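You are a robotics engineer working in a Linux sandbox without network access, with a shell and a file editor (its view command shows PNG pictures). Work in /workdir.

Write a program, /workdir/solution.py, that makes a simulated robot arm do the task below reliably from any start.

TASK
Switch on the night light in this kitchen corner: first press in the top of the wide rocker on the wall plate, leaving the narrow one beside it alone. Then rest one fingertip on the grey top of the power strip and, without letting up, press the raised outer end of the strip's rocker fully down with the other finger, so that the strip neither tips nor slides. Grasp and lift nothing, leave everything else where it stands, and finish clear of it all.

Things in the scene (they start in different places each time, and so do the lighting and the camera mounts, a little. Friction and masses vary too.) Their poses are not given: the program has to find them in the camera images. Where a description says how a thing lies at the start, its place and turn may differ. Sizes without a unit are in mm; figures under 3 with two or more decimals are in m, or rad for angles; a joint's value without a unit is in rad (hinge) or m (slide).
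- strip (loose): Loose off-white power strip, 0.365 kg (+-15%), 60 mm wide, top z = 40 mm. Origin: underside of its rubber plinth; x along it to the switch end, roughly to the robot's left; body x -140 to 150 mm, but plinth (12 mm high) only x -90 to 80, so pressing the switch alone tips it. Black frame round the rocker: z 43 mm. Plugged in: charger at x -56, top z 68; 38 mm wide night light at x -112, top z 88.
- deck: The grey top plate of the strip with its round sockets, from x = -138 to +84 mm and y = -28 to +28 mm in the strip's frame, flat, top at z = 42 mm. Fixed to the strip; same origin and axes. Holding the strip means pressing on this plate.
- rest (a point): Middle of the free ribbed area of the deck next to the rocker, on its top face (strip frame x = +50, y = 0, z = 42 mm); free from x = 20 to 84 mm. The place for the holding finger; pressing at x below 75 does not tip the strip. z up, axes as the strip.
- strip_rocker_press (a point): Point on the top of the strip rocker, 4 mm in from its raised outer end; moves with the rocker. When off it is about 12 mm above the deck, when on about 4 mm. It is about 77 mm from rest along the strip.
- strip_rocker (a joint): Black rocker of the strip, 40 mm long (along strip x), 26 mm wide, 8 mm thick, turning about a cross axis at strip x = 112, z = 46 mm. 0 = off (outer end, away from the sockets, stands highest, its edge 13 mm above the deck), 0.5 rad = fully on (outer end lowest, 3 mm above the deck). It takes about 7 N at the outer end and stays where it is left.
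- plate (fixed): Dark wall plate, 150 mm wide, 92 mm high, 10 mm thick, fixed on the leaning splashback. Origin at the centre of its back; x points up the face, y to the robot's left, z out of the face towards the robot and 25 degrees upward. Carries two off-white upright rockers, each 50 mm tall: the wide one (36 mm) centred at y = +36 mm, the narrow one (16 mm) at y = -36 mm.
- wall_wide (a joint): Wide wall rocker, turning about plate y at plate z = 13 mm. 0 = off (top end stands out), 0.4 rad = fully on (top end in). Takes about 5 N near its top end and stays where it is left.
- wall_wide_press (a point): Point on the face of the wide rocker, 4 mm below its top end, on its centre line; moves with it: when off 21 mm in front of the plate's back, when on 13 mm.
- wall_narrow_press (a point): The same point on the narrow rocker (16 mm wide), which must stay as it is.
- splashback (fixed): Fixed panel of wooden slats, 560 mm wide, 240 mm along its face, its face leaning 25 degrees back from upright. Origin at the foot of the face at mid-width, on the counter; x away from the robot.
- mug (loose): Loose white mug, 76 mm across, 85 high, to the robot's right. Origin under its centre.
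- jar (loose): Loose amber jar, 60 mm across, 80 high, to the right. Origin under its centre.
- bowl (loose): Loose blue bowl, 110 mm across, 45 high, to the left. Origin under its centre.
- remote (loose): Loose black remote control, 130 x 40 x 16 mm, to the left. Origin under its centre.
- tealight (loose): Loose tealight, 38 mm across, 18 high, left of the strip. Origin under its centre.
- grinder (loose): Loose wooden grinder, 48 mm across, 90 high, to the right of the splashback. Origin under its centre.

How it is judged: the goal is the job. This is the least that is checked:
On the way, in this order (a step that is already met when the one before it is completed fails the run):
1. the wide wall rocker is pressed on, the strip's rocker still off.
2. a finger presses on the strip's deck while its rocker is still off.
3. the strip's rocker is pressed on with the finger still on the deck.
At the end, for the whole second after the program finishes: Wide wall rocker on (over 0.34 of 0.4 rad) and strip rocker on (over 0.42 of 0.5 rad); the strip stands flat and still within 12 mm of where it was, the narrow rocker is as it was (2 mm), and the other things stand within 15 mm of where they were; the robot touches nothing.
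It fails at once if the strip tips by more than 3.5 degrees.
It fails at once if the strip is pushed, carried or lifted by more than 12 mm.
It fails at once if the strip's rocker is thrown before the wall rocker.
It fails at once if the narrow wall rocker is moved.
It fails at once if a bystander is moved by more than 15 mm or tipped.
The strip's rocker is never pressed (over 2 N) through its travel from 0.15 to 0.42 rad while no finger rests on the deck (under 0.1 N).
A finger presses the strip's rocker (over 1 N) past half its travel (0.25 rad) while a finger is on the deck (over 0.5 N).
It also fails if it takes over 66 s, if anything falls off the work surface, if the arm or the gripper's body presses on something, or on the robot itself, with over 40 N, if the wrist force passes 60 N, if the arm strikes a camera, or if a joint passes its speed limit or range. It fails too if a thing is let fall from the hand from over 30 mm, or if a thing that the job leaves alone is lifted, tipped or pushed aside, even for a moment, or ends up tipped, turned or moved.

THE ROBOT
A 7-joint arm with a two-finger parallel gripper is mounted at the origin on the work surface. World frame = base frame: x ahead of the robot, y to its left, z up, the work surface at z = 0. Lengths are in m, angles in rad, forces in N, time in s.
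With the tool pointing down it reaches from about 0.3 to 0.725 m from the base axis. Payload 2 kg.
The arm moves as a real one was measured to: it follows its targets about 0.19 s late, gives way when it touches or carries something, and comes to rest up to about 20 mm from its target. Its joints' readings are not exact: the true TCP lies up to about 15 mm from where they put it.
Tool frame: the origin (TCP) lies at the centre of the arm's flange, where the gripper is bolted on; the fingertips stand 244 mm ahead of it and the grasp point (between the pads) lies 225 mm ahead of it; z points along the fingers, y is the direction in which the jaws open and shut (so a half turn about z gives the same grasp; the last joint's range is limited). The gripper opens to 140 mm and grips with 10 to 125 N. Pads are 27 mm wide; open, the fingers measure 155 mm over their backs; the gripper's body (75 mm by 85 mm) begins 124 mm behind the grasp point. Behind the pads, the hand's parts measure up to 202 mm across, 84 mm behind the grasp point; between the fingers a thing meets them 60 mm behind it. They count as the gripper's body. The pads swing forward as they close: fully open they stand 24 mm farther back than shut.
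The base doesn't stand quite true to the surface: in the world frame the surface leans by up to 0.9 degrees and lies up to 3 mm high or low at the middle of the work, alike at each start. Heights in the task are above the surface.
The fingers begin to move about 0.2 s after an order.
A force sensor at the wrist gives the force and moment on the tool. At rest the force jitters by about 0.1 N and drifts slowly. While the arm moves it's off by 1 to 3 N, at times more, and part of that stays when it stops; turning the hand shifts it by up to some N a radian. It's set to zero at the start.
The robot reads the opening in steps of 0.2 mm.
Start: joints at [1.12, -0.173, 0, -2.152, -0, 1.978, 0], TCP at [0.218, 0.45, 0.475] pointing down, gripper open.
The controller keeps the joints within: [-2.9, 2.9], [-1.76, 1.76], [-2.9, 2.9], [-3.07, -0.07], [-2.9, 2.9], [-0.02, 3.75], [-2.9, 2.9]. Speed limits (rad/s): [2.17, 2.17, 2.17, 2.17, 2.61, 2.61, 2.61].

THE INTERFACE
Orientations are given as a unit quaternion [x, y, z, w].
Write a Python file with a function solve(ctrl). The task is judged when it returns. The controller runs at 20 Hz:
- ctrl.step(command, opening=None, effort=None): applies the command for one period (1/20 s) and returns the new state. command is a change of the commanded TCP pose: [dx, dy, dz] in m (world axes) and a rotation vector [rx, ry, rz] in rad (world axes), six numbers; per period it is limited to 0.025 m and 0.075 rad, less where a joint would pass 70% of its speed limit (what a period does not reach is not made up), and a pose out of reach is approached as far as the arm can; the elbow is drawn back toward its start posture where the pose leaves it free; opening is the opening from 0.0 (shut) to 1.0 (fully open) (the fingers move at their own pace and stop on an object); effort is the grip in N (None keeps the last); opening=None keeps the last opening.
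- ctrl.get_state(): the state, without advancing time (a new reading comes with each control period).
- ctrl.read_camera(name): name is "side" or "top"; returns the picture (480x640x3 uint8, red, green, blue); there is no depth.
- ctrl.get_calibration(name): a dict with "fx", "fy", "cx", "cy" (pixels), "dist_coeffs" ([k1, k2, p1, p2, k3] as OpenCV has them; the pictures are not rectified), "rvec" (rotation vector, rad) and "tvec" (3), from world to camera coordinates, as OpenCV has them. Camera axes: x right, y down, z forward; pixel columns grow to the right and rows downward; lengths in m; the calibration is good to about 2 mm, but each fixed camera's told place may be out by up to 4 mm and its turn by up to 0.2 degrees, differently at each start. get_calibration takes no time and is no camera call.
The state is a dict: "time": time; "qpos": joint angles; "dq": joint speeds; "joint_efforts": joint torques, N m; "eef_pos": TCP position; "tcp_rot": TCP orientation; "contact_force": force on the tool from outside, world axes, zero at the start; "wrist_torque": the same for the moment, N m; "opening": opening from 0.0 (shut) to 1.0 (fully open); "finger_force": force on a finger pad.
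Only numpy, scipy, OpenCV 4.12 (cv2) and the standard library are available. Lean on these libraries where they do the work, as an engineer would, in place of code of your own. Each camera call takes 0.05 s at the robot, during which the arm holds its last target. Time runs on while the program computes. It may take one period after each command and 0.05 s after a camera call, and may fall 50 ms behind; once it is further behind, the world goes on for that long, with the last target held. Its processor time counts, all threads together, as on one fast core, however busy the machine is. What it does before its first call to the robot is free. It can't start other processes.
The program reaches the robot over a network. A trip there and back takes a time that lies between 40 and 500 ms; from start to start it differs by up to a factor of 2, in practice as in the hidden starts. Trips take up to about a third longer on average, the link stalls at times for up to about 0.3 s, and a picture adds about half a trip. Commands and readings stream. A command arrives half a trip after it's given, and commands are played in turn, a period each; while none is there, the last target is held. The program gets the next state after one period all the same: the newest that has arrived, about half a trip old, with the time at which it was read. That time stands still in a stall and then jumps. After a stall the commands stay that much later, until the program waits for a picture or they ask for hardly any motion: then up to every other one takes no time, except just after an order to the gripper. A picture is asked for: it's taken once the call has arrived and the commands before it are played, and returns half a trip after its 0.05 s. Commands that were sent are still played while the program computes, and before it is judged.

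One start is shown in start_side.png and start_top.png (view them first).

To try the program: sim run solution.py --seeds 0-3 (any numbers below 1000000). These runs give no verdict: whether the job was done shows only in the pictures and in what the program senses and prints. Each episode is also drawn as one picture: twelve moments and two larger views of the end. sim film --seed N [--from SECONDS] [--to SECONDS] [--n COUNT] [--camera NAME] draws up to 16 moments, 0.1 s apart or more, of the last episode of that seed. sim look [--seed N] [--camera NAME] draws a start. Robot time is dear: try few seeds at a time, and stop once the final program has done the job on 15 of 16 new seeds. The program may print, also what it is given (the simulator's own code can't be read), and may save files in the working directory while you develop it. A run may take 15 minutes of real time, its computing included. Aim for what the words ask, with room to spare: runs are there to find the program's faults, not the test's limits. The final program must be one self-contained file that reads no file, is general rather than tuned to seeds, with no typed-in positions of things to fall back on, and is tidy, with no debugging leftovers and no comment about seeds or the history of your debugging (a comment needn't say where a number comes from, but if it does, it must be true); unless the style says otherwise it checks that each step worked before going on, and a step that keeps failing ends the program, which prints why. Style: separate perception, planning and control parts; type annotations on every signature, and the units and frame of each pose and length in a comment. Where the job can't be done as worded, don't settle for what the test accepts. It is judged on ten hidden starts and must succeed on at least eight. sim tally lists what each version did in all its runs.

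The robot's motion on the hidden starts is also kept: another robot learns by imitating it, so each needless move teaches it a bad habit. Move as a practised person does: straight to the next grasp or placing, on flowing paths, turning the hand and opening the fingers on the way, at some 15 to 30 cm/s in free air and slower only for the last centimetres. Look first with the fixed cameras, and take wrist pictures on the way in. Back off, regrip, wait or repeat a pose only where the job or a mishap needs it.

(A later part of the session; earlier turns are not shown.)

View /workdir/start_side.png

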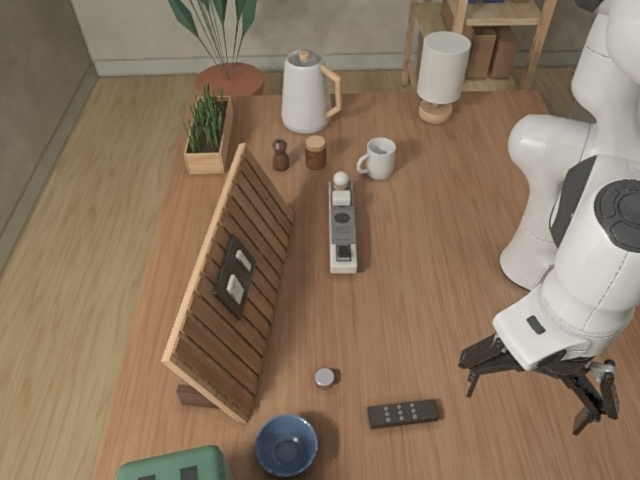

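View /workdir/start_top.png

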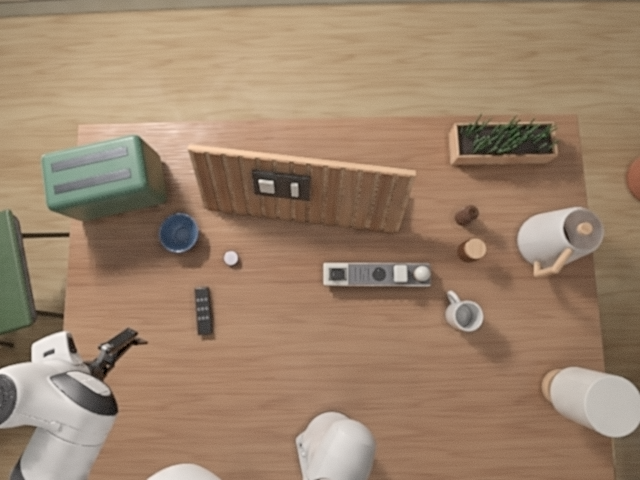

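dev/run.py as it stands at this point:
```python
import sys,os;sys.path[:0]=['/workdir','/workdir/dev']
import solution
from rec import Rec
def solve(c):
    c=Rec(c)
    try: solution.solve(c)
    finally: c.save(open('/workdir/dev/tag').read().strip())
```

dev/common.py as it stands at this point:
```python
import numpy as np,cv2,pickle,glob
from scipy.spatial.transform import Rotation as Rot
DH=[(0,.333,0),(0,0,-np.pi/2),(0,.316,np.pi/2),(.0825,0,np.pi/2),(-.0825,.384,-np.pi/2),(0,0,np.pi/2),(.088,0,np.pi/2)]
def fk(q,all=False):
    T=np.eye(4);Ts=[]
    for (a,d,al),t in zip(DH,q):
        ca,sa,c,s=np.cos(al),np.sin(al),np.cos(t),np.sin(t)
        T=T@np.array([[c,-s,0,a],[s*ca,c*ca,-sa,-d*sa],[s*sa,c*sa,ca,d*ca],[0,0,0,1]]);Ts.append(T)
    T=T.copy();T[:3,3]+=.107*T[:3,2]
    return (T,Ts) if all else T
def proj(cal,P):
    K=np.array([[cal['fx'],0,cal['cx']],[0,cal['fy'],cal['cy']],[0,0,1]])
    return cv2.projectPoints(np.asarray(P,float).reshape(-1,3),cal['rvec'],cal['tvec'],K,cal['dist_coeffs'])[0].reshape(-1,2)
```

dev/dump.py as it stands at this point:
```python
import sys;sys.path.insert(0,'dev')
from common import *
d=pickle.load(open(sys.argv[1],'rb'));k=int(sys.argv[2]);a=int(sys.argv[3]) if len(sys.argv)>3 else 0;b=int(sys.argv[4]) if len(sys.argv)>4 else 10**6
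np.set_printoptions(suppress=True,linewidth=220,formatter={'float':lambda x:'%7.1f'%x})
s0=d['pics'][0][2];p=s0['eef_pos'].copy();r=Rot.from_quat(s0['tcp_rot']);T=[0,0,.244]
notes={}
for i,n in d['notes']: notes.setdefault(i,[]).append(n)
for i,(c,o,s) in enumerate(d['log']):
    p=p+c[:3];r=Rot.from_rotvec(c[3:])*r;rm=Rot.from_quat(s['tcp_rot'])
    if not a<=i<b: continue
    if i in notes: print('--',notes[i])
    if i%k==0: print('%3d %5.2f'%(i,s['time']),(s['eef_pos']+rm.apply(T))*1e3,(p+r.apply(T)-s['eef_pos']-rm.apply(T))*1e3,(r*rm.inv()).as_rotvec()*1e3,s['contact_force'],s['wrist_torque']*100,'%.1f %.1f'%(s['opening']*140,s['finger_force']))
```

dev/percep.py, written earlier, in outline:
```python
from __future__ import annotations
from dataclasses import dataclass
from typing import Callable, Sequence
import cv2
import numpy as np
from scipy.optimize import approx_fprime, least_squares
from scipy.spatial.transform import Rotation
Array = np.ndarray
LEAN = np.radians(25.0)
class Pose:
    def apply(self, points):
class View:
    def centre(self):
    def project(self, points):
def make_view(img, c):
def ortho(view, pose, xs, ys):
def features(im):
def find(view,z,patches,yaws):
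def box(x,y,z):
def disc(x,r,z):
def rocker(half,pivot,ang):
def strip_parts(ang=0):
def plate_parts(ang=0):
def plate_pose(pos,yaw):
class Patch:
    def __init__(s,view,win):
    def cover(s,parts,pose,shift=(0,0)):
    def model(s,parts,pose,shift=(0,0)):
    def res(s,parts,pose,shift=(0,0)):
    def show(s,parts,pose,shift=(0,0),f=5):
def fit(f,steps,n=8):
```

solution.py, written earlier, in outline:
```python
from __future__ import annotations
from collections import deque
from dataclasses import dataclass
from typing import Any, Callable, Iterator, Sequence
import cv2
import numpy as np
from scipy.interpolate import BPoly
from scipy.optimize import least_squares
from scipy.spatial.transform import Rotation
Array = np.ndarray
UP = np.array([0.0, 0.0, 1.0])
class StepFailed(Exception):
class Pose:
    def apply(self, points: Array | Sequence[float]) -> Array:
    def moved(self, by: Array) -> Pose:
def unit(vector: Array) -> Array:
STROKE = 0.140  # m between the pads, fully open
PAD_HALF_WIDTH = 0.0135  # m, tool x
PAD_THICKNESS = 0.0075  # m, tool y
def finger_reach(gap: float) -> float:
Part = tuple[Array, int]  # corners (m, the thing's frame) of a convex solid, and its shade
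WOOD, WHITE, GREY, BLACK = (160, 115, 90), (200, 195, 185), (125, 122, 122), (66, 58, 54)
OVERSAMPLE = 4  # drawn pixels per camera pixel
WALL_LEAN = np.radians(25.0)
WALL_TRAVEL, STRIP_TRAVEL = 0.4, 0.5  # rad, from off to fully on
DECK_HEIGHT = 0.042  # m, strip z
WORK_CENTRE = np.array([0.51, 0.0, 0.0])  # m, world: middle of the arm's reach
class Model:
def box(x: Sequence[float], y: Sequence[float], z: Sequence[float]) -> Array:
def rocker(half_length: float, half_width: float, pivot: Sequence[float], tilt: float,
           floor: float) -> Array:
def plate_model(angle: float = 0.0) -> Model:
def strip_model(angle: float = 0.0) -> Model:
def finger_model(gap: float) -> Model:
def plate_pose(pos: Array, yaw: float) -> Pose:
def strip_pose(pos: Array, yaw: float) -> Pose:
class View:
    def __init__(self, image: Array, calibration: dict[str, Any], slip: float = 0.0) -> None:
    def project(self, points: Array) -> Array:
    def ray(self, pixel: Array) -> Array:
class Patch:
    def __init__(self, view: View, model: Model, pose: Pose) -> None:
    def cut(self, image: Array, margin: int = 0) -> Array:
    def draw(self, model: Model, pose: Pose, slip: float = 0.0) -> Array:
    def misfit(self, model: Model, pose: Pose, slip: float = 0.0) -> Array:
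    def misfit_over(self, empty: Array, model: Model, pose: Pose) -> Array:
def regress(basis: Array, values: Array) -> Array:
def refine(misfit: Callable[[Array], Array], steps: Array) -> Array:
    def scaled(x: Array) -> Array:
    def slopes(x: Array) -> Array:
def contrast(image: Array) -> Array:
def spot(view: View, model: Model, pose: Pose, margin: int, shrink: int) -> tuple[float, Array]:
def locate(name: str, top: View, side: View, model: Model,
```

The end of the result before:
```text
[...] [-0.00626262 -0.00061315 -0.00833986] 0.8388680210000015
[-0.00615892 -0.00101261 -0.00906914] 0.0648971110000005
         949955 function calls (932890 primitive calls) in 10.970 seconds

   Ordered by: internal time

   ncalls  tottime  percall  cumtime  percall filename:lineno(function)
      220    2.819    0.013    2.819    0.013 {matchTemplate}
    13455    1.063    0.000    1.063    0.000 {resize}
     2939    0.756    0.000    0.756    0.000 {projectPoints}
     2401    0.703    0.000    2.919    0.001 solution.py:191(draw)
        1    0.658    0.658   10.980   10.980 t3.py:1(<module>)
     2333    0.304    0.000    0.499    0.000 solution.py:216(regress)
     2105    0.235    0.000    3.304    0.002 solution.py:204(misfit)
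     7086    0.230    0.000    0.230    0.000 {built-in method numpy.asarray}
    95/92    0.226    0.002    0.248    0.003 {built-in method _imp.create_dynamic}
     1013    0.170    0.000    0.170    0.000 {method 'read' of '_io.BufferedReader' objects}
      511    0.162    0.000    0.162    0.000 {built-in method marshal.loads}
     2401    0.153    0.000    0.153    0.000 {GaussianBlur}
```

```bash
cd /workdir; echo r1 > dev/tag; sim run dev/run.py --seeds 4
cat > dev/roll.py <<'E'
import sys;sys.path[:0]=['dev','.']
from common import *
import solution as So
np.set_printoptions(suppress=True,linewidth=220,formatter={'float':lambda x:'%6.1f'%x})
d=pickle.load(open(sys.argv[1],'rb'));L=[s for _,_,s in d['log']];k=int(sys.argv[2])
N={a[0]:i for i,a in d['notes']}
R=Rot.from_quat([s['tcp_rot'] for s in L]);F=np.array([s['contact_force'] for s in L]);M=np.array([s['wrist_torque'] for s in L]);ff=np.array([s['finger_force'] for s in L]);dq=np.abs([s['dq'] for s in L]).max(1)
ok=(ff==0)&(dq<.15)
A=np.stack([np.cross(R.apply(e),[0,0,-1])-np.cross(R[0].apply(e),[0,0,-1]) for e in np.eye(3)],-1)
c=np.linalg.lstsq(A[ok].reshape(-1,3),M[ok].ravel())[0];print(c.round(3).tolist());M=M-A@c
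t=N['touch'];F0=np.median(F[t-11:t-1],0);M0=np.median(M[t-11:t-1],0)
y=-R[t].apply([0,1,0]);S=Rot.from_euler('z',np.arctan2(y[1],y[0]))
s0=d['pics'][0][2];r=Rot.from_quat(s0['tcp_rot']);p=s0['eef_pos'].copy();P0=R[t].apply(So.REST_TIP)+L[t]['eef_pos']
for i,(cm,o,s) in enumerate(d['log']):
    r=Rot.from_rotvec(cm[3:])*r;p=p+cm[:3]
    if i<N['strip'] or i>N['lift']+8 or i%k: continue
    f=F[i]-F0;m=M[i]-M0-np.cross(R[i].apply(So.REST_TIP),f);ro=lambda r:np.degrees(np.arcsin(-r.apply([0,1,0])[2]))
    print(i,'%.2f'%s['time'],'F',S.inv().apply(f),'M/83mm',S.inv().apply(m)/.083,'ff %5.2f'%(ff[i]*2),'roll %5.2f %5.2f %5.2f'%(ro(R[i]),ro(r),ro(R[i])-ro(r)),S.inv().apply(R[i].apply(So.REST_TIP)+s['eef_pos']-P0)*1e3,S.inv().apply(r.apply(So.REST_TIP)+p-P0)*1e3,'%.1f'%(s['opening']*140))
E
python3 dev/roll.py data/r1_199720.pkl 2
```

```text
seed 4: ran (22.07 s, 0.68 s of it while the program computed)
  peaks (forces smoothed over 0.04 s; joint_speed as a share of its limit): {'wrist_N': 29.39, 'joint_speed': 0.5}
  printed:
    offset [-0.0065 -0.0009 -0.0094]
    gave 0.008553639372415624 [0.0206 0.0391 0.0114]
    offset [-0.0096  0.0017 -0.0109]
    touch [ 0.0001  0.     -0.0098]
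    saved r1 199720
seed 4 drawn, picture: /workdir/pics/film_11_4.png
1 run
[0.085, -0.028, 2.206]
174 10.35 F [  -0.3   -0.1   -0.3] M/83mm [   0.3   -0.7   -0.0] ff  0.00 roll 12.31 13.17 -0.87 [   2.1    4.0   70.5] [   2.6    1.8   72.2] 75.5
176 10.45 F [  -0.3    0.3   -0.2] M/83mm [  -0.8   -0.7    0.0] ff  0.00 roll 12.29 13.41 -1.11 [   2.0    4.0   70.5] [   2.0    0.5   67.2] 75.5
178 10.55 F [   0.0    0.3    0.3] M/83mm [  -0.7   -0.2    0.0] ff  0.00 roll 12.43 13.54 -1.11 [   2.2    4.1   70.2] [   1.6   -0.2   58.2] 75.5
180 10.64 F [  -0.2    0.1    0.3] M/83mm [  -0.5   -0.8   -0.1] ff  0.00 roll 12.66 13.53 -0.87 [   2.1    3.6   68.5] [   1.3   -0.6   48.2] 75.5
182 10.75 F [  -0.5    0.1   -0.1] M/83mm [  -0.6   -1.6   -0.1] ff  0.00 roll 13.01 13.46 -0.45 [   2.0    4.8   63.0] [   1.1   -0.9   40.1] 75.5
184 10.84 F [  -0.5    0.5   -0.1] M/83mm [  -0.6   -1.5    0.1] ff  0.00 roll 13.26 13.38 -0.12 [   2.2    7.2   55.8] [   0.6   -2.5   34.8] 75.5
186 10.95 F [  -0.1   -0.5   -0.1] M/83mm [   1.5   -0.1    0.0] ff  0.00 roll 13.29 13.31 -0.02 [   1.9    7.3   46.7] [   0.1   -4.6   31.0] 75.5
188 11.05 F [   0.4    0.0   -0.1] M/83mm [  -0.1    1.2   -0.1] ff  0.00 roll 13.18 13.29 -0.11 [   1.5    6.1   39.1] [  -0.1   -5.9   27.9] 75.5
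190 11.15 F [  -0.1   -0.0   -0.3] M/83mm [   0.1   -0.2   -0.1] ff  0.00 roll 13.06 13.30 -0.24 [   1.1    4.2   33.4] [  -0.1   -6.1   25.1] 75.5
192 11.23 F [   0.1    0.2   -0.1] M/83mm [  -0.6    0.2   -0.1] ff  0.00 roll 13.00 13.32 -0.32 [   0.9    2.5   30.0] [  -0.2   -5.8   23.0] 75.5
194 11.35 F [  -0.0    0.3   -0.5] M/83mm [  -1.0   -0.0   -0.1] ff  0.00 roll 12.99 13.32 -0.33 [   0.5    0.5   27.0] [  -0.3   -5.8   21.2] 75.5
196 11.45 F [   0.4   -0.1   -0.2] M/83mm [   0.3    1.1   -0.1] ff  0.00 roll 13.01 13.31 -0.30 [   0.3   -0.7   25.3] [  -0.4   -5.7   19.7] 75.5
198 11.55 F [   0.0   -0.0   -0.2] M/83mm [   0.1    0.1   -0.1] ff  0.00 roll 13.03 13.29 -0.27 [  -0.0   -1.6   24.0] [  -0.4   -5.4   18.3] 75.5
200 11.65 F [  -0.1   -0.3   -0.4] M/83mm [   0.7   -0.3   -0.0] ff  0.00 roll 13.03 13.29 -0.26 [  -0.3   -2.2   22.8] [  -0.3   -4.7   16.9] 75.5
202 11.75 F [  -0.0   -0.3   -0.2] M/83mm [   0.6   -0.0    0.0] ff  0.00 roll 13.02 13.29 -0.27 [  -0.3   -2.2   21.4] [  -0.2   -4.1   15.5] 75.5
204 11.85 F [  -0.2   -0.1    0.1] M/83mm [   0.2   -0.5    0.0] ff  0.00 roll 13.02 13.29 -0.27 [  -0.2   -1.8   19.9] [  -0.1   -3.8   14.9] 75.5
206 11.95 F [  -0.0   -0.0   -0.0] M/83mm [   0.1   -0.1   -0.1] ff  0.00 roll 13.02 13.28 -0.26 [   0.0   -1.1   18.5] [  -0.2   -3.8   13.7] 75.5
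208 12.04 F [  -0.2   -0.1   -0.4] M/83mm [   0.4   -0.6   -0.1] ff  0.00 roll 13.02 13.27 -0.25 [   0.1   -0.6   17.5] [  -0.3   -3.8   12.3] 75.5
210 12.15 F [  -0.1   -0.1   -0.2] M/83mm [   0.4   -0.3    0.1] ff  0.00 roll 13.03 13.27 -0.24 [   0.1   -0.4   16.6] [  -0.3   -3.7   10.9] 75.5
212 12.24 F [   0.4   -0.4   -0.2] M/83mm [   1.1    1.1    0.0] ff  0.00 roll 13.03 13.26 -0.23 [   0.1   -0.3   15.7] [  -0.3   -3.5    9.5] 75.5
214 12.34 F [   0.2   -0.3    0.3] M/83mm [   0.7    0.5   -0.0] ff  0.00 roll 13.04 13.26 -0.22 [   0.1   -0.3   14.4] [  -0.3   -3.4    8.1] 75.5
216 12.45 F [   0.1   -0.1   -0.2] M/83mm [   0.1    0.2   -0.0] ff  0.00 roll 13.03 13.25 -0.22 [   0.1   -0.1   12.9] [  -0.3   -3.4    6.7] 75.5
218 12.55 F [   0.0   -0.3   -0.3] M/83mm [   1.0   -0.0   -0.1] ff  0.00 roll 13.02 13.25 -0.22 [   0.1    0.0   11.5] [  -0.4   -3.4    5.3] 75.5
220 12.63 F [   0.1   -0.1    0.1] M/83mm [   0.4    0.4    0.0] ff  0.00 roll 13.02 13.24 -0.23 [   0.1    0.1   10.3] [  -0.4   -3.5    3.9] 75.5
222 12.75 F [   0.0    0.3    0.2] M/83mm [  -0.8    0.2   -0.1] ff  0.00 roll 13.01 13.24 -0.23 [   0.1    0.1    8.6] [  -0.4   -3.4    2.5] 75.5
224 12.85 F [  -0.2    0.1    0.0] M/83mm [  -0.4   -0.4   -0.0] ff  0.00 roll 13.01 13.24 -0.23 [   0.1    0.0    7.2] [  -0.4   -3.4    1.1] 75.5
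226 12.94 F [  -0.2    0.4   -0.1] M/83mm [  -1.0   -0.6   -0.2] ff  0.00 roll 13.01 13.24 -0.23 [   0.1    0.0    5.9] [  -0.4   -3.3   -0.3] 75.5
228 13.04 F [  -0.1   -0.0   -0.0] M/83mm [   0.0   -0.4   -0.0] ff  0.00 roll 13.01 13.24 -0.22 [   0.1    0.1    4.5] [  -0.4   -3.3   -1.7] 75.5
230 13.15 F [   0.0    0.1   -0.1] M/83mm [  -0.3    0.2   -0.0] ff  0.00 roll 13.01 13.23 -0.22 [   0.0    0.1    3.0] [  -0.4   -3.3   -3.1] 75.5
232 13.25 F [   0.2   -0.1    0.3] M/83mm [   0.3    0.7   -0.0] ff  0.00 roll 13.01 13.23 -0.22 [   0.0    0.1    1.6] [  -0.4   -3.3   -4.5] 75.5
234 13.35 F [   0.3    0.3    0.7] M/83mm [  -0.5    0.7   -0.1] ff  0.55 roll 13.01 13.23 -0.22 [   0.1    0.1    0.2] [  -0.5   -3.3   -5.9] 75.5
236 13.44 F [   0.1    1.8    5.7] M/83mm [   3.5   -1.3    0.7] ff  5.46 roll 13.02 13.23 -0.21 [   0.0    0.0    0.0] [  -0.5   -2.9   -9.1] 75.5
238 13.55 F [  -0.2    2.3    5.4] M/83mm [   3.0   -1.4    0.8] ff  5.24 roll 13.07 13.23 -0.16 [   0.0   -0.0   -0.0] [  -0.4   -2.5  -12.5] 75.5
240 13.65 F [  -0.6    2.9    8.6] M/83mm [   4.1   -1.4    1.1] ff  8.64 roll 13.15 13.23 -0.08 [   0.0    0.0   -0.1] [  -0.5   -2.1  -14.2] 75.5
242 13.75 F [  -0.9    3.9   11.3] M/83mm [   5.4   -3.2    1.5] ff 11.43 roll 13.26 13.23  0.03 [  -0.0    0.0   -0.2] [  -0.7   -1.7  -14.6] 75.5
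244 13.85 F [  -0.6    4.5   12.9] M/83mm [   6.4   -3.2    1.8] ff 12.97 roll 13.35 13.23  0.12 [  -0.0    0.0   -0.3] [  -0.8   -1.1  -14.9] 75.5
246 13.95 F [  -0.4    4.7   13.6] M/83mm [   6.5   -3.2    1.9] ff 13.48 roll 13.38 13.23  0.15 [  -0.1    0.0   -0.3] [  -0.8   -0.4  -16.5] 75.5
248 14.05 F [  -0.8    4.6   14.4] M/83mm [   6.9   -3.7    2.0] ff 14.43 roll 13.40 13.23  0.17 [  -0.1    0.0   -0.3] [  -0.8    0.2  -18.3] 75.5
250 14.15 F [  -0.9    5.1   16.2] M/83mm [   7.3   -4.1    2.2] ff 16.10 roll 13.44 13.23  0.21 [  -0.1    0.1   -0.4] [  -1.0    0.6  -19.3] 75.5
252 14.24 F [  -0.9    5.5   17.2] M/83mm [   7.8   -4.6    2.3] ff 17.41 roll 13.50 13.23  0.27 [  -0.1    0.1   -0.4] [  -1.2    1.3  -19.6] 75.5
254 14.35 F [  -0.8    5.2   17.6] M/83mm [   8.1   -4.8    2.3] ff 17.65 roll 13.55 13.23  0.32 [  -0.1    0.1   -0.4] [  -1.3    2.1  -20.2] 75.5
256 14.44 F [  -0.8    5.0   17.7] M/83mm [   8.2   -5.1    2.3] ff 17.83 roll 13.57 13.23  0.34 [  -0.1    0.1   -0.4] [  -1.3    2.7  -21.3] 75.5
258 14.55 F [  -0.6    5.1   18.3] M/83mm [   7.9   -4.6    2.2] ff 18.40 roll 13.59 13.23  0.36 [  -0.1    0.1   -0.5] [  -1.4    3.3  -22.3] 75.5
260 14.65 F [  -0.7    5.3   19.1] M/83mm [   7.7   -5.1    2.3] ff 19.14 roll 13.60 13.23  0.37 [  -0.1    0.1   -0.5] [  -1.5    3.8  -23.0] 75.5
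262 14.75 F [  -0.9    5.2   19.6] M/83mm [   8.2   -5.6    2.3] ff 19.61 roll 13.62 13.23  0.39 [  -0.1    0.2   -0.5] [  -1.6    4.5  -23.4] 75.5
264 14.85 F [  -1.0    5.2   19.9] M/83mm [   7.5   -6.4    2.4] ff 19.81 roll 13.63 13.23  0.40 [  -0.1    0.2   -0.5] [  -1.7    5.2  -24.1] 75.5
266 14.94 F [  -0.9    5.1   19.9] M/83mm [   7.5   -6.5    2.3] ff 20.04 roll 13.64 12.88  0.76 [  -0.1    0.2   -0.5] [  -1.8    5.8  -24.8] 75.5
268 15.05 F [  -1.0    5.0   20.3] M/83mm [   8.0   -8.1    2.4] ff 20.60 roll 13.63 12.53  1.10 [  -0.1    0.2   -0.5] [  -1.9    6.4  -25.6] 75.5
270 15.14 F [  -1.4    5.3   21.2] M/83mm [   9.0   -6.7    2.5] ff 21.53 roll 13.56 12.18  1.38 [  -0.0    0.2   -0.5] [  -2.2    7.1  -26.0] 75.5
272 15.25 F [  -1.9    5.8   22.0] M/83mm [   9.3   -6.2    2.6] ff 22.29 roll 13.46 11.83  1.63 [   0.0    0.2   -0.5] [  -2.5    7.8  -26.4] 75.5
274 15.34 F [  -2.4    5.8   22.6] M/83mm [   9.8   -6.4    2.7] ff 22.69 roll 13.36 11.48  1.88 [   0.1    0.2   -0.5] [  -2.8    8.6  -26.8] 75.5
276 15.45 F [  -2.4    6.1   23.3] M/83mm [   9.5   -5.1    2.5] ff 23.14 roll 13.24 11.13  2.11 [   0.1    0.2   -0.5] [  -3.1    9.3  -27.3] 75.5
278 15.55 F [  -2.4    6.1   23.2] M/83mm [   9.3   -6.5    2.4] ff 23.38 roll 13.11 10.78  2.33 [   0.1    0.2   -0.5] [  -3.4   10.0  -27.6] 75.5
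280 15.65 F [  -2.0    5.9   23.7] M/83mm [   9.8   -6.0    2.2] ff 23.74 roll 12.88 10.43  2.45 [   0.2    0.1   -0.5] [  -3.6   10.8  -28.0] 75.5
282 15.75 F [  -1.5    6.1   24.0] M/83mm [   8.8   -5.7    1.8] ff 23.94 roll 12.61 10.08  2.53 [   0.2    0.1   -0.5] [  -3.8   11.5  -28.2] 75.5
284 15.85 F [  -1.6    5.8   24.2] M/83mm [   8.7   -6.8    1.7] ff 23.96 roll 12.30  9.73  2.57 [   0.3    0.1   -0.4] [  -3.9   12.2  -28.6] 75.5
286 15.94 F [  -1.5    5.6   24.1] M/83mm [   8.6   -6.9    1.6] ff 24.04 roll 11.97  9.38  2.58 [   0.3    0.1   -0.4] [  -4.1   12.9  -28.9] 75.5
288 15.98 F [  -1.3    5.6   23.8] M/83mm [   8.2   -6.6    1.5] ff 24.08 roll 11.81  9.03  2.78 [   0.3    0.1   -0.4] [  -4.3   13.5  -29.3] 75.5
290 16.14 F [  -0.9    5.5   24.0] M/83mm [   7.3   -6.8    1.3] ff 24.23 roll 11.21  8.86  2.36 [   0.4    0.1   -0.3] [  -4.3   13.8  -29.4] 75.5
292 16.25 F [  -0.7    5.7   23.8] M/83mm [   6.2   -6.9    1.1] ff 24.31 roll 10.88  8.51  2.37 [   0.5    0.0   -0.3] [  -4.4   14.5  -29.8] 75.5
294 16.35 F [  -0.8    5.4   24.0] M/83mm [   6.3   -7.9    1.1] ff 24.42 roll 10.58  8.16  2.42 [   0.5    0.0   -0.3] [  -4.4   15.3  -30.1] 75.5
296 16.44 F [  -0.4    5.0   24.5] M/83mm [   6.8   -7.3    1.0] ff 24.55 roll 10.25  7.81  2.45 [   0.5   -0.0   -0.3] [  -4.5   15.8  -30.3] 75.5
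298 16.54 F [  -0.2    4.5   24.4] M/83mm [   7.2   -7.5    0.8] ff 24.61 roll  9.87  7.46  2.42 [   0.6   -0.0   -0.2] [  -4.5   16.3  -30.6] 75.5
300 16.65 F [   0.2    4.0   24.3] M/83mm [   7.9   -7.1    0.8] ff 24.64 roll  9.46  7.11  2.36 [   0.6   -0.0   -0.2] [  -4.5   16.7  -30.9] 75.5
302 16.75 F [   0.2    4.2   24.6] M/83mm [   7.1   -7.3    0.7] ff 24.79 roll  9.08  6.76  2.33 [   0.7   -0.1   -0.2] [  -4.4   17.2  -31.2] 75.5
304 16.85 F [  -0.0    4.1   24.9] M/83mm [   7.1  -10.0    0.8] ff 25.16 roll  8.73  6.41  2.32 [   0.7   -0.1   -0.1] [  -4.4   17.8  -31.5] 75.5
306 16.95 F [   0.1    3.9   24.9] M/83mm [   6.4  -13.6    1.3] ff 25.13 roll  8.45  6.06  2.40 [   0.8   -0.1   -0.0] [  -4.5   18.3  -31.7] 75.5
308 17.05 F [   0.4    3.4   25.0] M/83mm [   7.1  -14.0    1.1] ff 24.90 roll  8.16  5.71  2.45 [   0.9   -0.1    0.0] [  -4.4   18.7  -32.0] 75.5
310 17.15 F [   0.7    3.6   24.9] M/83mm [   6.0  -14.3    1.1] ff 24.83 roll  7.81  5.36  2.45 [   1.0   -0.1    0.1] [  -4.2   19.0  -32.2] 75.5
312 17.25 F [   0.4    3.3   25.1] M/83mm [   6.6  -15.7    1.1] ff 24.82 roll  7.44  5.01  2.43 [   1.1   -0.1    0.1] [  -4.1   19.5  -32.5] 75.5
314 17.34 F [   1.1    3.3   25.2] M/83mm [   6.1  -14.3    1.0] ff 24.88 roll  7.09  4.66  2.43 [   1.2   -0.1    0.1] [  -4.1   19.9  -32.7] 75.5
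316 17.44 F [   1.3    3.0   25.3] M/83mm [   6.8  -14.7    0.9] ff 25.02 roll  6.71  4.31  2.40 [   1.3   -0.1    0.2] [  -3.9   20.2  -32.9] 75.5
318 17.54 F [   1.5    2.8   25.2] M/83mm [   6.5  -14.2    0.7] ff 25.13 roll  6.32  3.96  2.36 [   1.3   -0.2    0.2] [  -3.7   20.5  -33.1] 75.5
320 17.65 F [   1.7    2.6   25.5] M/83mm [   6.9  -14.7    0.6] ff 25.62 roll  5.90  3.61  2.29 [   1.4   -0.2    0.2] [  -3.5   20.8  -33.3] 75.5
322 17.75 F [   1.7    2.5   25.6] M/83mm [   7.1  -15.1    0.5] ff 25.85 roll  5.50  3.26  2.24 [   1.5   -0.2    0.3] [  -3.2   21.1  -33.5] 75.5
324 17.85 F [   2.3    2.8   26.1] M/83mm [   6.4  -14.5    0.5] ff 26.49 roll  5.10  2.91  2.19 [   1.5   -0.2    0.3] [  -3.0   21.4  -33.7] 75.5
326 17.95 F [   2.2    2.6   25.9] M/83mm [   6.6  -14.2    0.5] ff 26.45 roll  4.70  2.56  2.15 [   1.6   -0.2    0.3] [  -2.6   21.8  -33.8] 75.5
328 18.04 F [   2.0    2.6   26.0] M/83mm [   6.2  -14.9    0.5] ff 26.68 roll  4.33  2.21  2.13 [   1.6   -0.3    0.4] [  -2.3   22.1  -34.0] 75.5
330 18.14 F [   2.2    2.5   26.0] M/83mm [   6.2  -14.4    0.4] ff 27.02 roll  3.93  1.86  2.07 [   1.7   -0.3    0.4] [  -2.2   22.4  -34.2] 75.5
332 18.24 F [   2.0    2.4   26.0] M/83mm [   6.3  -14.7    0.3] ff 27.34 roll  3.52  1.51  2.02 [   1.7   -0.3    0.4] [  -1.9   22.7  -34.4] 75.5
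334 18.35 F [   1.8    2.3   25.8] M/83mm [   6.5  -14.9    0.3] ff 27.63 roll  3.08  1.16  1.93 [   1.8   -0.3    0.4] [  -1.7   23.0  -34.6] 75.5
336 18.45 F [   2.3    2.6   26.1] M/83mm [   5.2  -13.2    0.3] ff 27.72 roll  2.68  0.81  1.87 [   1.8   -0.3    0.5] [  -1.5   23.3  -34.7] 75.5
338 18.55 F [   1.8    2.5   26.2] M/83mm [   5.7  -16.4    0.6] ff 27.81 roll  2.29  0.46  1.83 [   1.9   -0.4    0.6] [  -1.1   23.6  -34.9] 75.5
340 18.65 F [   1.9    2.7   26.6] M/83mm [   5.4  -19.4    1.0] ff 28.25 roll  1.97  0.11  1.86 [   2.2   -0.3    0.7] [  -0.9   23.9  -34.9] 75.5
342 18.75 F [   2.2    2.8   26.9] M/83mm [   5.1  -19.8    1.1] ff 28.43 roll  1.64 -0.24  1.88 [   2.4   -0.3    0.9] [  -0.7   24.3  -35.0] 75.5
344 18.84 F [   2.5    2.7   26.9] M/83mm [   5.3  -19.1    1.0] ff 28.55 roll  1.31  1.36 -0.05 [   2.7   -0.3    1.0] [  -0.7   24.3  -35.0] 75.5
346 18.95 F [   0.3    2.5   26.8] M/83mm [   5.3  -15.0    1.2] ff 28.04 roll  1.03  2.96 -1.92 [   3.1   -0.3    1.2] [  -0.7   24.3  -35.0] 75.7
348 19.04 F [   0.3    2.0   25.8] M/83mm [   4.2  -12.9    2.5] ff 26.92 roll  1.14  4.56 -3.41 [   3.0   -0.2    1.1] [  -0.7   24.3  -35.0] 75.7
350 19.15 F [  -0.4    2.9   26.8] M/83mm [   7.1  -11.5    3.7] ff 28.35 roll  2.07  6.16 -4.09 [   2.3   -0.2    0.7] [  -0.7   24.3  -35.0] 75.7
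352 19.24 F [   1.9    5.0   28.6] M/83mm [   8.4   -6.0    0.5] ff 29.23 roll  3.39  6.20 -2.81 [   1.5   -0.3    0.4] [  -0.7   24.2  -33.9] 75.5
354 19.35 F [   2.5    4.5   27.5] M/83mm [   7.4   -9.7    0.7] ff 27.52 roll  4.94  6.46 -1.51 [   1.2   -0.2    0.3] [  -0.7   23.2  -27.3] 75.5
356 19.45 F [   2.3    3.9   24.1] M/83mm [   4.6   -7.7    0.6] ff 24.50 roll  5.58  7.08 -1.50 [   1.2   -0.1    0.3] [  -0.6   21.1  -11.5] 75.5
358 19.55 F [   2.6   -0.8   15.3] M/83mm [   0.2   -5.0   -0.5] ff 15.69 roll  5.76  8.01 -2.25 [   1.2    0.0    0.5] [  -0.5   17.8   12.2] 75.5
```

```bash
cd /workdir; python3 dev/dump.py data/r1_199720.pkl 2 36 176 | cut -c1-130,160-; python3 - <<'E'
import sys;sys.path[:0]=['dev','.']
from common import *
from percep import montage
import solution as So
d=pickle.load(open('data/r1_199720.pkl','rb'));P=d['pics']
montage([cv2.resize(P[k][1][200:340,240:400],None,fx=5,fy=5,interpolation=cv2.INTER_CUBIC) for k in(1,3,4,5)],2)
L=[s for _,_,s in d['log']]
R=Rot.from_quat([s['tcp_rot'] for s in L]);F=np.array([s['contact_force'] for s in L]);M=np.array([s['wrist_torque'] for s in L]);ff=np.array([s['finger_force'] for s in L])
S=Rot.from_euler('z',101.7,degrees=True)
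for i in range(296,348): print(i,S.inv().apply(F[i]).round(2),S.inv().apply(M[i]).round(3),round(2*ff[i],2),np.degrees(np.arcsin(-R[i].apply([0,1,0])[2])).round(2),(S.inv().apply(R[i].apply(So.REST_TIP)+L[i]['eef_pos'])*1e3).round(2))
E
```

View /tmp/a.png

```text
 36  2.78 [  443.3   183.6   194.7] [   47.7   -58.4    -4.8] [   79.4  -106.4  -151.2] [   -0.7     0.7    -0.5] [  -36.8   104.7
 38  2.90 [  461.2   160.0   194.7] [   44.9   -52.2    -6.9] [   68.9   -91.0  -137.6] [   -0.2     1.3     0.1] [  -37.0   115.9
 40  2.99 [  475.4   141.7   194.5] [   40.8   -45.6    -8.1] [   58.9   -76.3  -122.0] [   -0.0     1.5    -1.0] [  -37.3   122.8
 42  3.10 [  491.6   121.1   193.2] [   28.9   -29.8    -7.4] [   38.8   -49.6   -84.7] [   -0.7     0.7    -0.8] [  -39.4   128.3
 44  3.20 [  503.9   105.1   190.5] [   17.3   -14.7    -4.8] [   22.2   -28.8   -49.2] [    1.4     0.1    -0.6] [  -42.4   124.9
 46  3.29 [  510.7    95.8   186.8] [   10.5    -5.3    -1.0] [   13.0   -18.7   -27.4] [    0.6     0.5    -0.8] [  -41.4   133.7
 48  3.40 [  513.7    91.8   182.7] [    7.5    -1.3     3.1] [    9.0   -16.0   -17.3] [    0.8     0.7    -1.2] [  -37.9   138.6
 50  3.50 [  514.3    91.8   181.0] [    6.9    -1.4     4.7] [    7.0   -16.0   -15.0] [    0.6     1.1    -1.1] [  -33.4   138.3
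-- [('wall',)]
 52  3.90 [  514.8    92.1   181.4] [   12.8    -1.7     9.9] [    7.2   -20.8   -19.4] [    0.3     1.5    -0.9] [  -30.2   139.0
 54  3.97 [  514.8    92.1   181.5] [   20.9    -0.3    10.8] [    8.2   -24.2   -22.6] [    0.2     1.4    -1.1] [  -30.4   141.5
 56  3.97 [  514.8    92.1   181.5] [   25.9     0.9     9.9] [    8.6   -25.3   -23.6] [    0.2     1.4    -1.1] [  -30.4   141.5
 58  4.20 [  520.5    91.4   187.6] [   20.3     1.6     3.8] [    5.1   -15.5   -17.9] [    0.2     0.9    -0.8] [  -30.2   136.5
 60  4.29 [  522.3    91.1   189.0] [   25.4     4.9    -3.3] [    4.0   -10.2   -15.3] [    0.1     0.9    -1.3] [  -31.4   140.3
 62  4.40 [  524.7    90.9   189.9] [   28.4     7.3    -7.5] [    3.4    -6.0   -13.3] [   -0.6     1.2    -0.7] [  -29.2   144.3
 64  4.49 [  528.0    90.4   189.9] [   30.3     9.4    -8.3] [    5.1    -4.1   -13.0] [    0.0     1.4    -1.2] [  -29.9   139.7
 66  4.60 [  531.1    89.9   188.6] [   32.7    12.0    -7.3] [    9.3    -5.1   -13.7] [   -0.5     1.4    -0.9] [  -28.3   144.5
 68  4.69 [  534.4    89.8   186.8] [   34.4    14.6    -7.1] [   13.2    -3.9   -14.1] [   -0.1     0.9    -0.8] [  -30.1   143.1
 70  4.79 [  538.7    90.9   183.7] [   34.1    16.0    -5.8] [   17.9    -3.4   -15.4] [   -0.1     0.3    -0.2] [  -31.5   144.3
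 72  4.89 [  543.8    92.8   180.8] [   32.3    15.8    -3.5] [   21.0    -5.3   -15.9] [    0.1     1.6    -1.1] [  -29.0   145.2
 74  5.00 [  549.9    95.5   179.2] [   28.6    14.2    -1.6] [   21.4    -7.4   -14.4] [   -0.1     1.4    -1.1] [  -28.2   143.3
 76  5.09 [  554.9    98.4   178.3] [   25.2    11.9    -0.6] [   19.8    -9.2   -12.0] [   -0.3     2.0    -1.0] [  -27.8   140.9
 78  5.19 [  559.6   102.0   176.8] [   21.7     8.6     0.1] [   16.0   -11.5    -8.8] [    0.0     1.3    -0.9] [  -27.3   140.9
 80  5.28 [  563.2   104.8   175.4] [   19.4     5.6     0.9] [   11.1   -14.4    -4.7] [   -0.1     1.2    -0.4] [  -29.2   141.0
 82  5.39 [  566.9   107.1   174.4] [   17.3     3.0     1.6] [    4.8   -17.5     1.3] [   -0.5     1.5    -0.8] [  -27.0   141.7
 84  5.50 [  569.6   108.5   174.1] [   16.1     1.3     1.5] [   -2.6   -19.9     8.6] [    0.2     1.3    -0.7] [  -28.5   140.1
 86  5.60 [  570.8   109.1   173.8] [   16.2     0.8     1.1] [   -8.8   -21.5    14.5] [   -4.1     0.5     1.9] [  -43.3   191.0
 88  5.70 [  571.0   109.1   173.8] [   17.2     1.2     0.5] [  -11.4   -21.7    15.3] [   -4.4     0.3     1.9] [  -38.0   196.6
 90  5.79 [  571.2   109.2   173.8] [   18.1     1.5    -0.1] [  -12.2   -21.4    14.0] [   -4.8     0.5     1.7] [  -37.5   203.7
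 92  5.90 [  571.7   109.3   173.7] [   18.9     1.8    -0.6] [  -12.0   -20.1    10.9] [   -4.8     0.4     2.1] [  -34.4   199.8
 94  6.00 [  572.3   109.5   173.6] [   19.5     2.0    -1.0] [  -12.1   -18.5     8.7] [   -4.8     0.3     1.9] [  -35.4   197.5
 96  6.09 [  573.2   109.8   173.4] [   19.8     2.1    -1.5] [  -12.5   -17.7     7.9] [   -4.5     0.4     1.9] [  -36.8   195.6
 98  6.20 [  574.5   110.2   173.1] [   19.7     2.1    -1.7] [  -13.0   -17.2     7.4] [   -4.4     0.4     2.2] [  -37.9   192.9
100  6.30 [  575.8   110.6   172.7] [   19.6     2.1    -1.9] [  -13.3   -17.0     7.2] [   -4.7     0.0     2.5] [  -38.6   190.4
102  6.39 [  577.0   110.9   172.2] [   19.6     2.1    -2.1] [  -13.5   -16.9     7.1] [   -4.6    -0.3     2.5] [  -39.6   190.3
104  6.50 [  578.4   111.4   171.6] [   19.4     2.0    -2.0] [  -13.8   -17.0     6.9] [  -10.3    -1.4     6.6] [  -56.8   249.5
-- [('leave',)]
106  6.60 [  578.5   111.5   171.4] [   19.8     2.1    -2.1] [  -14.8   -16.6     6.5] [  -15.9    -2.8    10.7] [  -68.7   309.5
108  6.70 [  578.6   111.5   171.4] [   17.6     1.5    -1.0] [  -15.4    -8.4     6.7] [  -17.6    -3.4    11.4] [  -69.8   337.1
110  6.80 [  578.7   111.5   171.4] [   10.2    -0.6     2.4] [  -15.0    20.2     8.3] [  -19.0    -3.7    12.5] [  -78.5   353.5
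112  6.90 [  578.7   111.5   171.4] [   -3.8    -4.0     7.4] [  -12.9    72.8    11.6] [  -20.1    -4.2    13.2] [  -85.7   368.0
114  7.00 [  578.8   111.5   171.4] [  -22.3    -7.4    11.8] [   -9.3   140.1    15.8] [  -21.0    -4.5    12.7] [  -89.0   396.8
116  7.09 [  578.7   111.5   171.4] [  -41.8   -10.0    14.1] [   -4.3   209.9    20.2] [  -17.7    -3.2    10.7] [  -68.3   352.5
118  7.19 [  578.2   111.1   171.6] [  -61.0   -11.5    14.2] [    2.4   271.8    24.2] [   -4.4     1.4     3.4] [   11.2   143.4
120  7.30 [  574.5   108.4   169.3] [  -76.9   -10.0    14.5] [   16.0   298.1    29.5] [    1.3     1.5    -1.0] [  -29.2   129.3
122  7.40 [  564.5   104.9   167.3] [  -85.9    -7.1    12.4] [   27.9   303.5    33.6] [    0.6     1.3    -1.3] [  -31.6   119.2
124  7.49 [  551.0   102.5   169.1] [  -90.6    -4.8     4.0] [   32.5   311.3    35.6] [    0.3     1.5    -0.5] [  -28.1   104.2
126  7.60 [  531.2   100.1   173.0] [  -87.4    -2.1    -9.3] [   31.3   308.5    36.0] [    0.6     1.6     0.6] [  -31.7    90.1
128  7.70 [  510.8    98.4   175.1] [  -80.1     0.0   -23.8] [   27.9   309.1    35.7] [    0.8     1.4     0.6] [  -34.4    78.8
130  7.80 [  489.9    97.6   174.3] [  -65.8     1.2   -35.3] [   23.3   295.1    34.4] [    0.8     0.8     0.1] [  -37.5    66.3
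132  7.90 [  469.8    97.5   170.1] [  -47.1     1.4   -38.7] [   17.8   256.7    31.6] [    0.3     1.8     0.8] [  -38.6    57.1
134  7.99 [  452.2    98.5   164.1] [  -29.5     0.4   -35.0] [   10.9   204.3    27.8] [   -0.1     2.2     0.0] [  -40.9    42.8
136  8.09 [  435.0   100.5   156.4] [  -12.4    -1.6   -27.4] [    1.7   143.2    23.0] [   -0.8     0.4    -0.2] [  -42.4    38.8
138  8.20 [  423.1   102.4   146.1] [   -0.4    -3.5   -17.1] [   -5.0    87.6    18.8] [   -0.2     0.9    -0.1] [  -42.4    26.9
140  8.30 [  419.1   102.5   136.4] [    3.5    -3.6    -7.4] [   -4.6    51.4    16.3] [   -0.0     1.9     0.3] [  -43.4    15.1
142  8.39 [  419.5   101.2   129.3] [    3.1    -2.3    -0.3] [   -0.1    31.6    15.3] [    0.0     1.7    -0.6] [  -45.2     3.8
144  8.49 [  421.1    99.4   124.8] [    1.6    -0.5     4.2] [    4.8    20.7    15.2] [    0.2     1.6    -0.2] [  -46.5    -0.7
146  8.60 [  422.2    98.5   123.4] [    0.4     0.4     5.6] [    7.4    16.3    15.4] [    0.4     0.9    -0.5] [  -45.5    -1.7
148  8.69 [  422.6    98.4   123.9] [    0.0     0.5     5.2] [    7.6    15.7    15.4] [    0.7     1.0    -0.0] [  -44.2    -0.4
150  8.79 [  422.7    98.4   124.7] [   -0.1     0.5     4.4] [    7.2    16.1    15.5] [    0.2     0.9     0.0] [  -44.0     0.5
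152  8.90 [  422.7    98.4   125.2] [   -0.1     0.5     3.8] [    7.0    16.4    15.5] [    0.3     0.9     0.1] [  -44.1     0.8
154  9.00 [  422.6    98.4   125.6] [   -0.0     0.5     3.4] [    6.7    16.7    15.5] [    0.3     0.7    -0.1] [  -44.3     1.5
156  9.10 [  422.6    98.4   125.9] [    0.0     0.5     3.1] [    6.6    17.1    15.6] [    0.3     0.9     0.3] [  -44.9     1.9
158  9.20 [  422.6    98.4   126.1] [    0.0     0.5     2.9] [    6.6    17.3    15.6] [    0.1     1.0     0.4] [  -44.0     1.9
160  9.29 [  422.5    98.3   126.2] [    0.1     0.6     2.9] [    6.8    17.4    15.6] [    0.1     0.9     0.3] [  -44.7     1.1
162  9.39 [  422.5    98.3   126.1] [    0.1     0.6     2.9] [    7.0    17.3    15.6] [    0.2     0.8     0.3] [  -44.5     2.1
164  9.50 [  422.5    98.2   126.0] [    0.2     0.7     3.0] [    7.3    17.2    15.6] [    0.2     0.8     0.2] [  -44.0     2.1
166  9.60 [  422.4    98.1   125.9] [    0.2     0.8     3.1] [    7.5    17.2    15.6] [    0.1     0.9     0.2] [  -44.8     1.7
168  9.69 [  422.4    98.1   125.9] [    0.2     0.8     3.1] [    7.7    17.2    15.6] [    0.4     0.8     0.4] [  -43.9     1.6
170  9.79 [  422.4    98.0   125.9] [    0.3     0.9     3.1] [    7.9    17.1    15.6] [    0.3     0.8     0.3] [  -44.4     1.0
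172  9.90 [  422.3    98.0   125.9] [    0.3     0.9     3.2] [    8.1    17.1    15.6] [    0.1     0.7     0.1] [  -44.0     1.4
-- [('strip',)]
174 10.35 [  422.2    97.7   125.8] [    1.3     0.8     2.4] [   11.1    21.4    19.5] [    0.3     1.0     0.1] [  -43.6     1.9
296 [ 0.78  4.62 24.85] [ 1.686 -0.12   0.059] 24.55 10.25 [ -36.94 -436.58   51.17]
297 [ 1.12  4.14 24.97] [ 1.628 -0.14   0.055] 24.6 10.03 [ -36.93 -436.59   51.18]
298 [ 0.96  4.11 24.79] [ 1.588 -0.159  0.043] 24.61 9.87 [ -36.89 -436.6    51.19]
299 [ 1.08  3.76 24.7 ] [ 1.54  -0.181  0.042] 24.6 9.65 [ -36.87 -436.61   51.22]
300 [ 1.39  3.58 24.7 ] [ 1.512 -0.198  0.037] 24.64 9.46 [ -36.84 -436.62   51.23]
301 [ 1.35  3.76 25.09] [ 1.492 -0.194  0.03 ] 24.67 9.3 [ -36.82 -436.62   51.24]
302 [ 1.37  3.76 25.01] [ 1.488 -0.187  0.023] 24.79 9.08 [ -36.79 -436.64   51.26]
303 [ 1.44  3.65 25.12] [ 1.459 -0.229  0.021] 24.94 8.9 [ -36.76 -436.65   51.27]
304 [ 1.17  3.65 25.28] [ 1.449 -0.333  0.024] 25.16 8.73 [ -36.73 -436.66   51.32]
305 [ 0.85  3.59 25.03] [ 1.382 -0.526  0.051] 24.96 8.58 [ -36.7  -436.66   51.39]
306 [ 1.32  3.47 25.32] [ 1.349 -0.651  0.063] 25.13 8.45 [ -36.66 -436.67   51.41]
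307 [ 1.5   3.47 25.13] [ 1.307 -0.699  0.058] 24.87 8.31 [ -36.64 -436.67   51.43]
308 [ 1.62  3.01 25.36] [ 1.289 -0.736  0.047] 24.9 8.16 [ -36.59 -436.67   51.44]
309 [ 1.85  3.12 25.33] [ 1.272 -0.774  0.043] 24.88 8.02 [ -36.55 -436.67   51.46]
310 [ 1.84  3.17 25.33] [ 1.236 -0.794  0.043] 24.83 7.81 [ -36.49 -436.69   51.49]
311 [ 1.79  3.13 25.5 ] [ 1.233 -0.808  0.036] 24.84 7.66 [ -36.44 -436.69   51.5 ]
312 [ 1.6   2.86 25.45] [ 1.208 -0.826  0.04 ] 24.82 7.44 [ -36.39 -436.7    51.52]
313 [ 1.98  3.08 25.72] [ 1.193 -0.838  0.03 ] 24.83 7.28 [ -36.34 -436.7    51.53]
314 [ 2.31  2.9  25.63] [ 1.171 -0.853  0.036] 24.88 7.09 [ -36.3  -436.73   51.56]
315 [ 2.33  2.6  25.79] [ 1.146 -0.873  0.027] 24.94 6.9 [ -36.24 -436.73   51.58]
316 [ 2.46  2.53 25.65] [ 1.131 -0.893  0.03 ] 25.02 6.71 [ -36.21 -436.73   51.59]
317 [ 2.58  2.2  25.69] [ 1.088 -0.918  0.017] 25.11 6.48 [ -36.16 -436.74   51.61]
318 [ 2.64  2.4  25.62] [ 1.073 -0.872  0.017] 25.13 6.32 [ -36.14 -436.76   51.64]
319 [ 2.59  2.17 25.75] [ 1.053 -0.925  0.017] 25.25 6.09 [ -36.1  -436.77   51.65]
320 [ 2.89  2.21 25.91] [ 1.056 -0.942  0.006] 25.62 5.9 [ -36.07 -436.78   51.66]
321 [ 2.96  1.95 25.86] [ 1.04  -0.927  0.009] 25.54 5.76 [ -36.05 -436.78   51.67]
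322 [ 2.82  2.09 26.01] [ 1.036e+00 -9.230e-01  1.000e-03] 25.85 5.5 [ -36.   -436.8    51.69]
323 [ 3.12  2.23 26.2 ] [ 1.036 -0.941  0.01 ] 26.04 5.3 [ -35.95 -436.81   51.71]
324 [ 3.48  2.33 26.51] [ 1.033 -0.994 -0.002] 26.49 5.1 [ -35.97 -436.81   51.7 ]
325 [ 3.55  2.2  25.88] [ 1.    -0.925 -0.006] 26.25 4.9 [ -35.93 -436.83   51.74]
326 [ 3.4   2.14 26.26] [ 0.998 -0.928 -0.001] 26.45 4.7 [ -35.9  -436.83   51.74]
327 [ 3.54  2.21 26.1 ] [ 0.993 -0.92  -0.009] 26.61 4.5 [ -35.86 -436.84   51.76]
328 [ 3.17  2.18 26.36] [ 0.971 -0.902 -0.013] 26.68 4.33 [ -35.83 -436.86   51.79]
329 [ 3.19  2.19 26.32] [ 0.961 -0.89  -0.021] 26.91 4.1 [ -35.82 -436.86   51.8 ]
330 [ 3.4   2.08 26.35] [ 0.946 -0.883 -0.017] 27.02 3.93 [ -35.78 -436.86   51.81]
331 [ 3.24  2.07 26.43] [ 0.942 -0.853 -0.023] 27.21 3.73 [ -35.76 -436.88   51.83]
332 [ 3.16  1.98 26.33] [ 0.928 -0.826 -0.025] 27.34 3.52 [ -35.73 -436.89   51.85]
333 [ 3.03  2.4  25.96] [ 0.921 -0.801 -0.028] 27.51 3.29 [ -35.7  -436.9    51.86]
334 [ 2.96  1.83 26.18] [ 0.91  -0.766 -0.028] 27.63 3.08 [ -35.68 -436.91   51.87]
335 [ 3.05  1.93 26.42] [ 0.9   -0.742 -0.028] 27.67 2.91 [ -35.66 -436.92   51.89]
336 [ 3.5   2.18 26.52] [ 0.878 -0.718 -0.041] 27.72 2.68 [ -35.63 -436.93   51.91]
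337 [ 3.45  2.1  26.5 ] [ 0.872 -0.696 -0.042] 27.86 2.48 [ -35.61 -436.93   51.92]
338 [ 2.98  2.06 26.6 ] [ 0.882 -0.825 -0.021] 27.81 2.29 [ -35.53 -436.94   51.99]
339 [ 3.13  2.29 26.85] [ 0.909 -0.979 -0.009] 28.35 2.15 [ -35.43 -436.94   52.03]
340 [ 3.06  2.25 27.  ] [ 0.895 -1.057  0.003] 28.25 1.97 [ -35.3  -436.93   52.11]
341 [ 3.34  2.5  27.  ] [ 0.891 -1.099  0.01 ] 28.31 1.81 [ -35.17 -436.93   52.19]
342 [ 3.34  2.35 27.27] [ 0.89  -1.121  0.008] 28.43 1.64 [ -35.03 -436.93   52.28]
343 [ 3.67  2.41 27.29] [ 0.885 -1.126  0.006] 28.49 1.49 [ -34.91 -436.91   52.34]
344 [ 3.71  2.26 27.24] [ 0.883 -1.127  0.006] 28.55 1.31 [ -34.74 -436.92   52.44]
345 [ 3.33  2.3  27.66] [ 0.875 -1.113  0.005] 28.64 1.12 [ -34.58 -436.93   52.55]
346 [ 1.48  2.05 27.23] [ 0.827 -0.233 -0.005] 28.04 1.03 [ -34.36 -436.91   52.59]
347 [ 3.02  1.69 26.65] [ 0.703 -0.939  0.028] 27.44 1.04 [ -34.47 -436.89   52.61]
```

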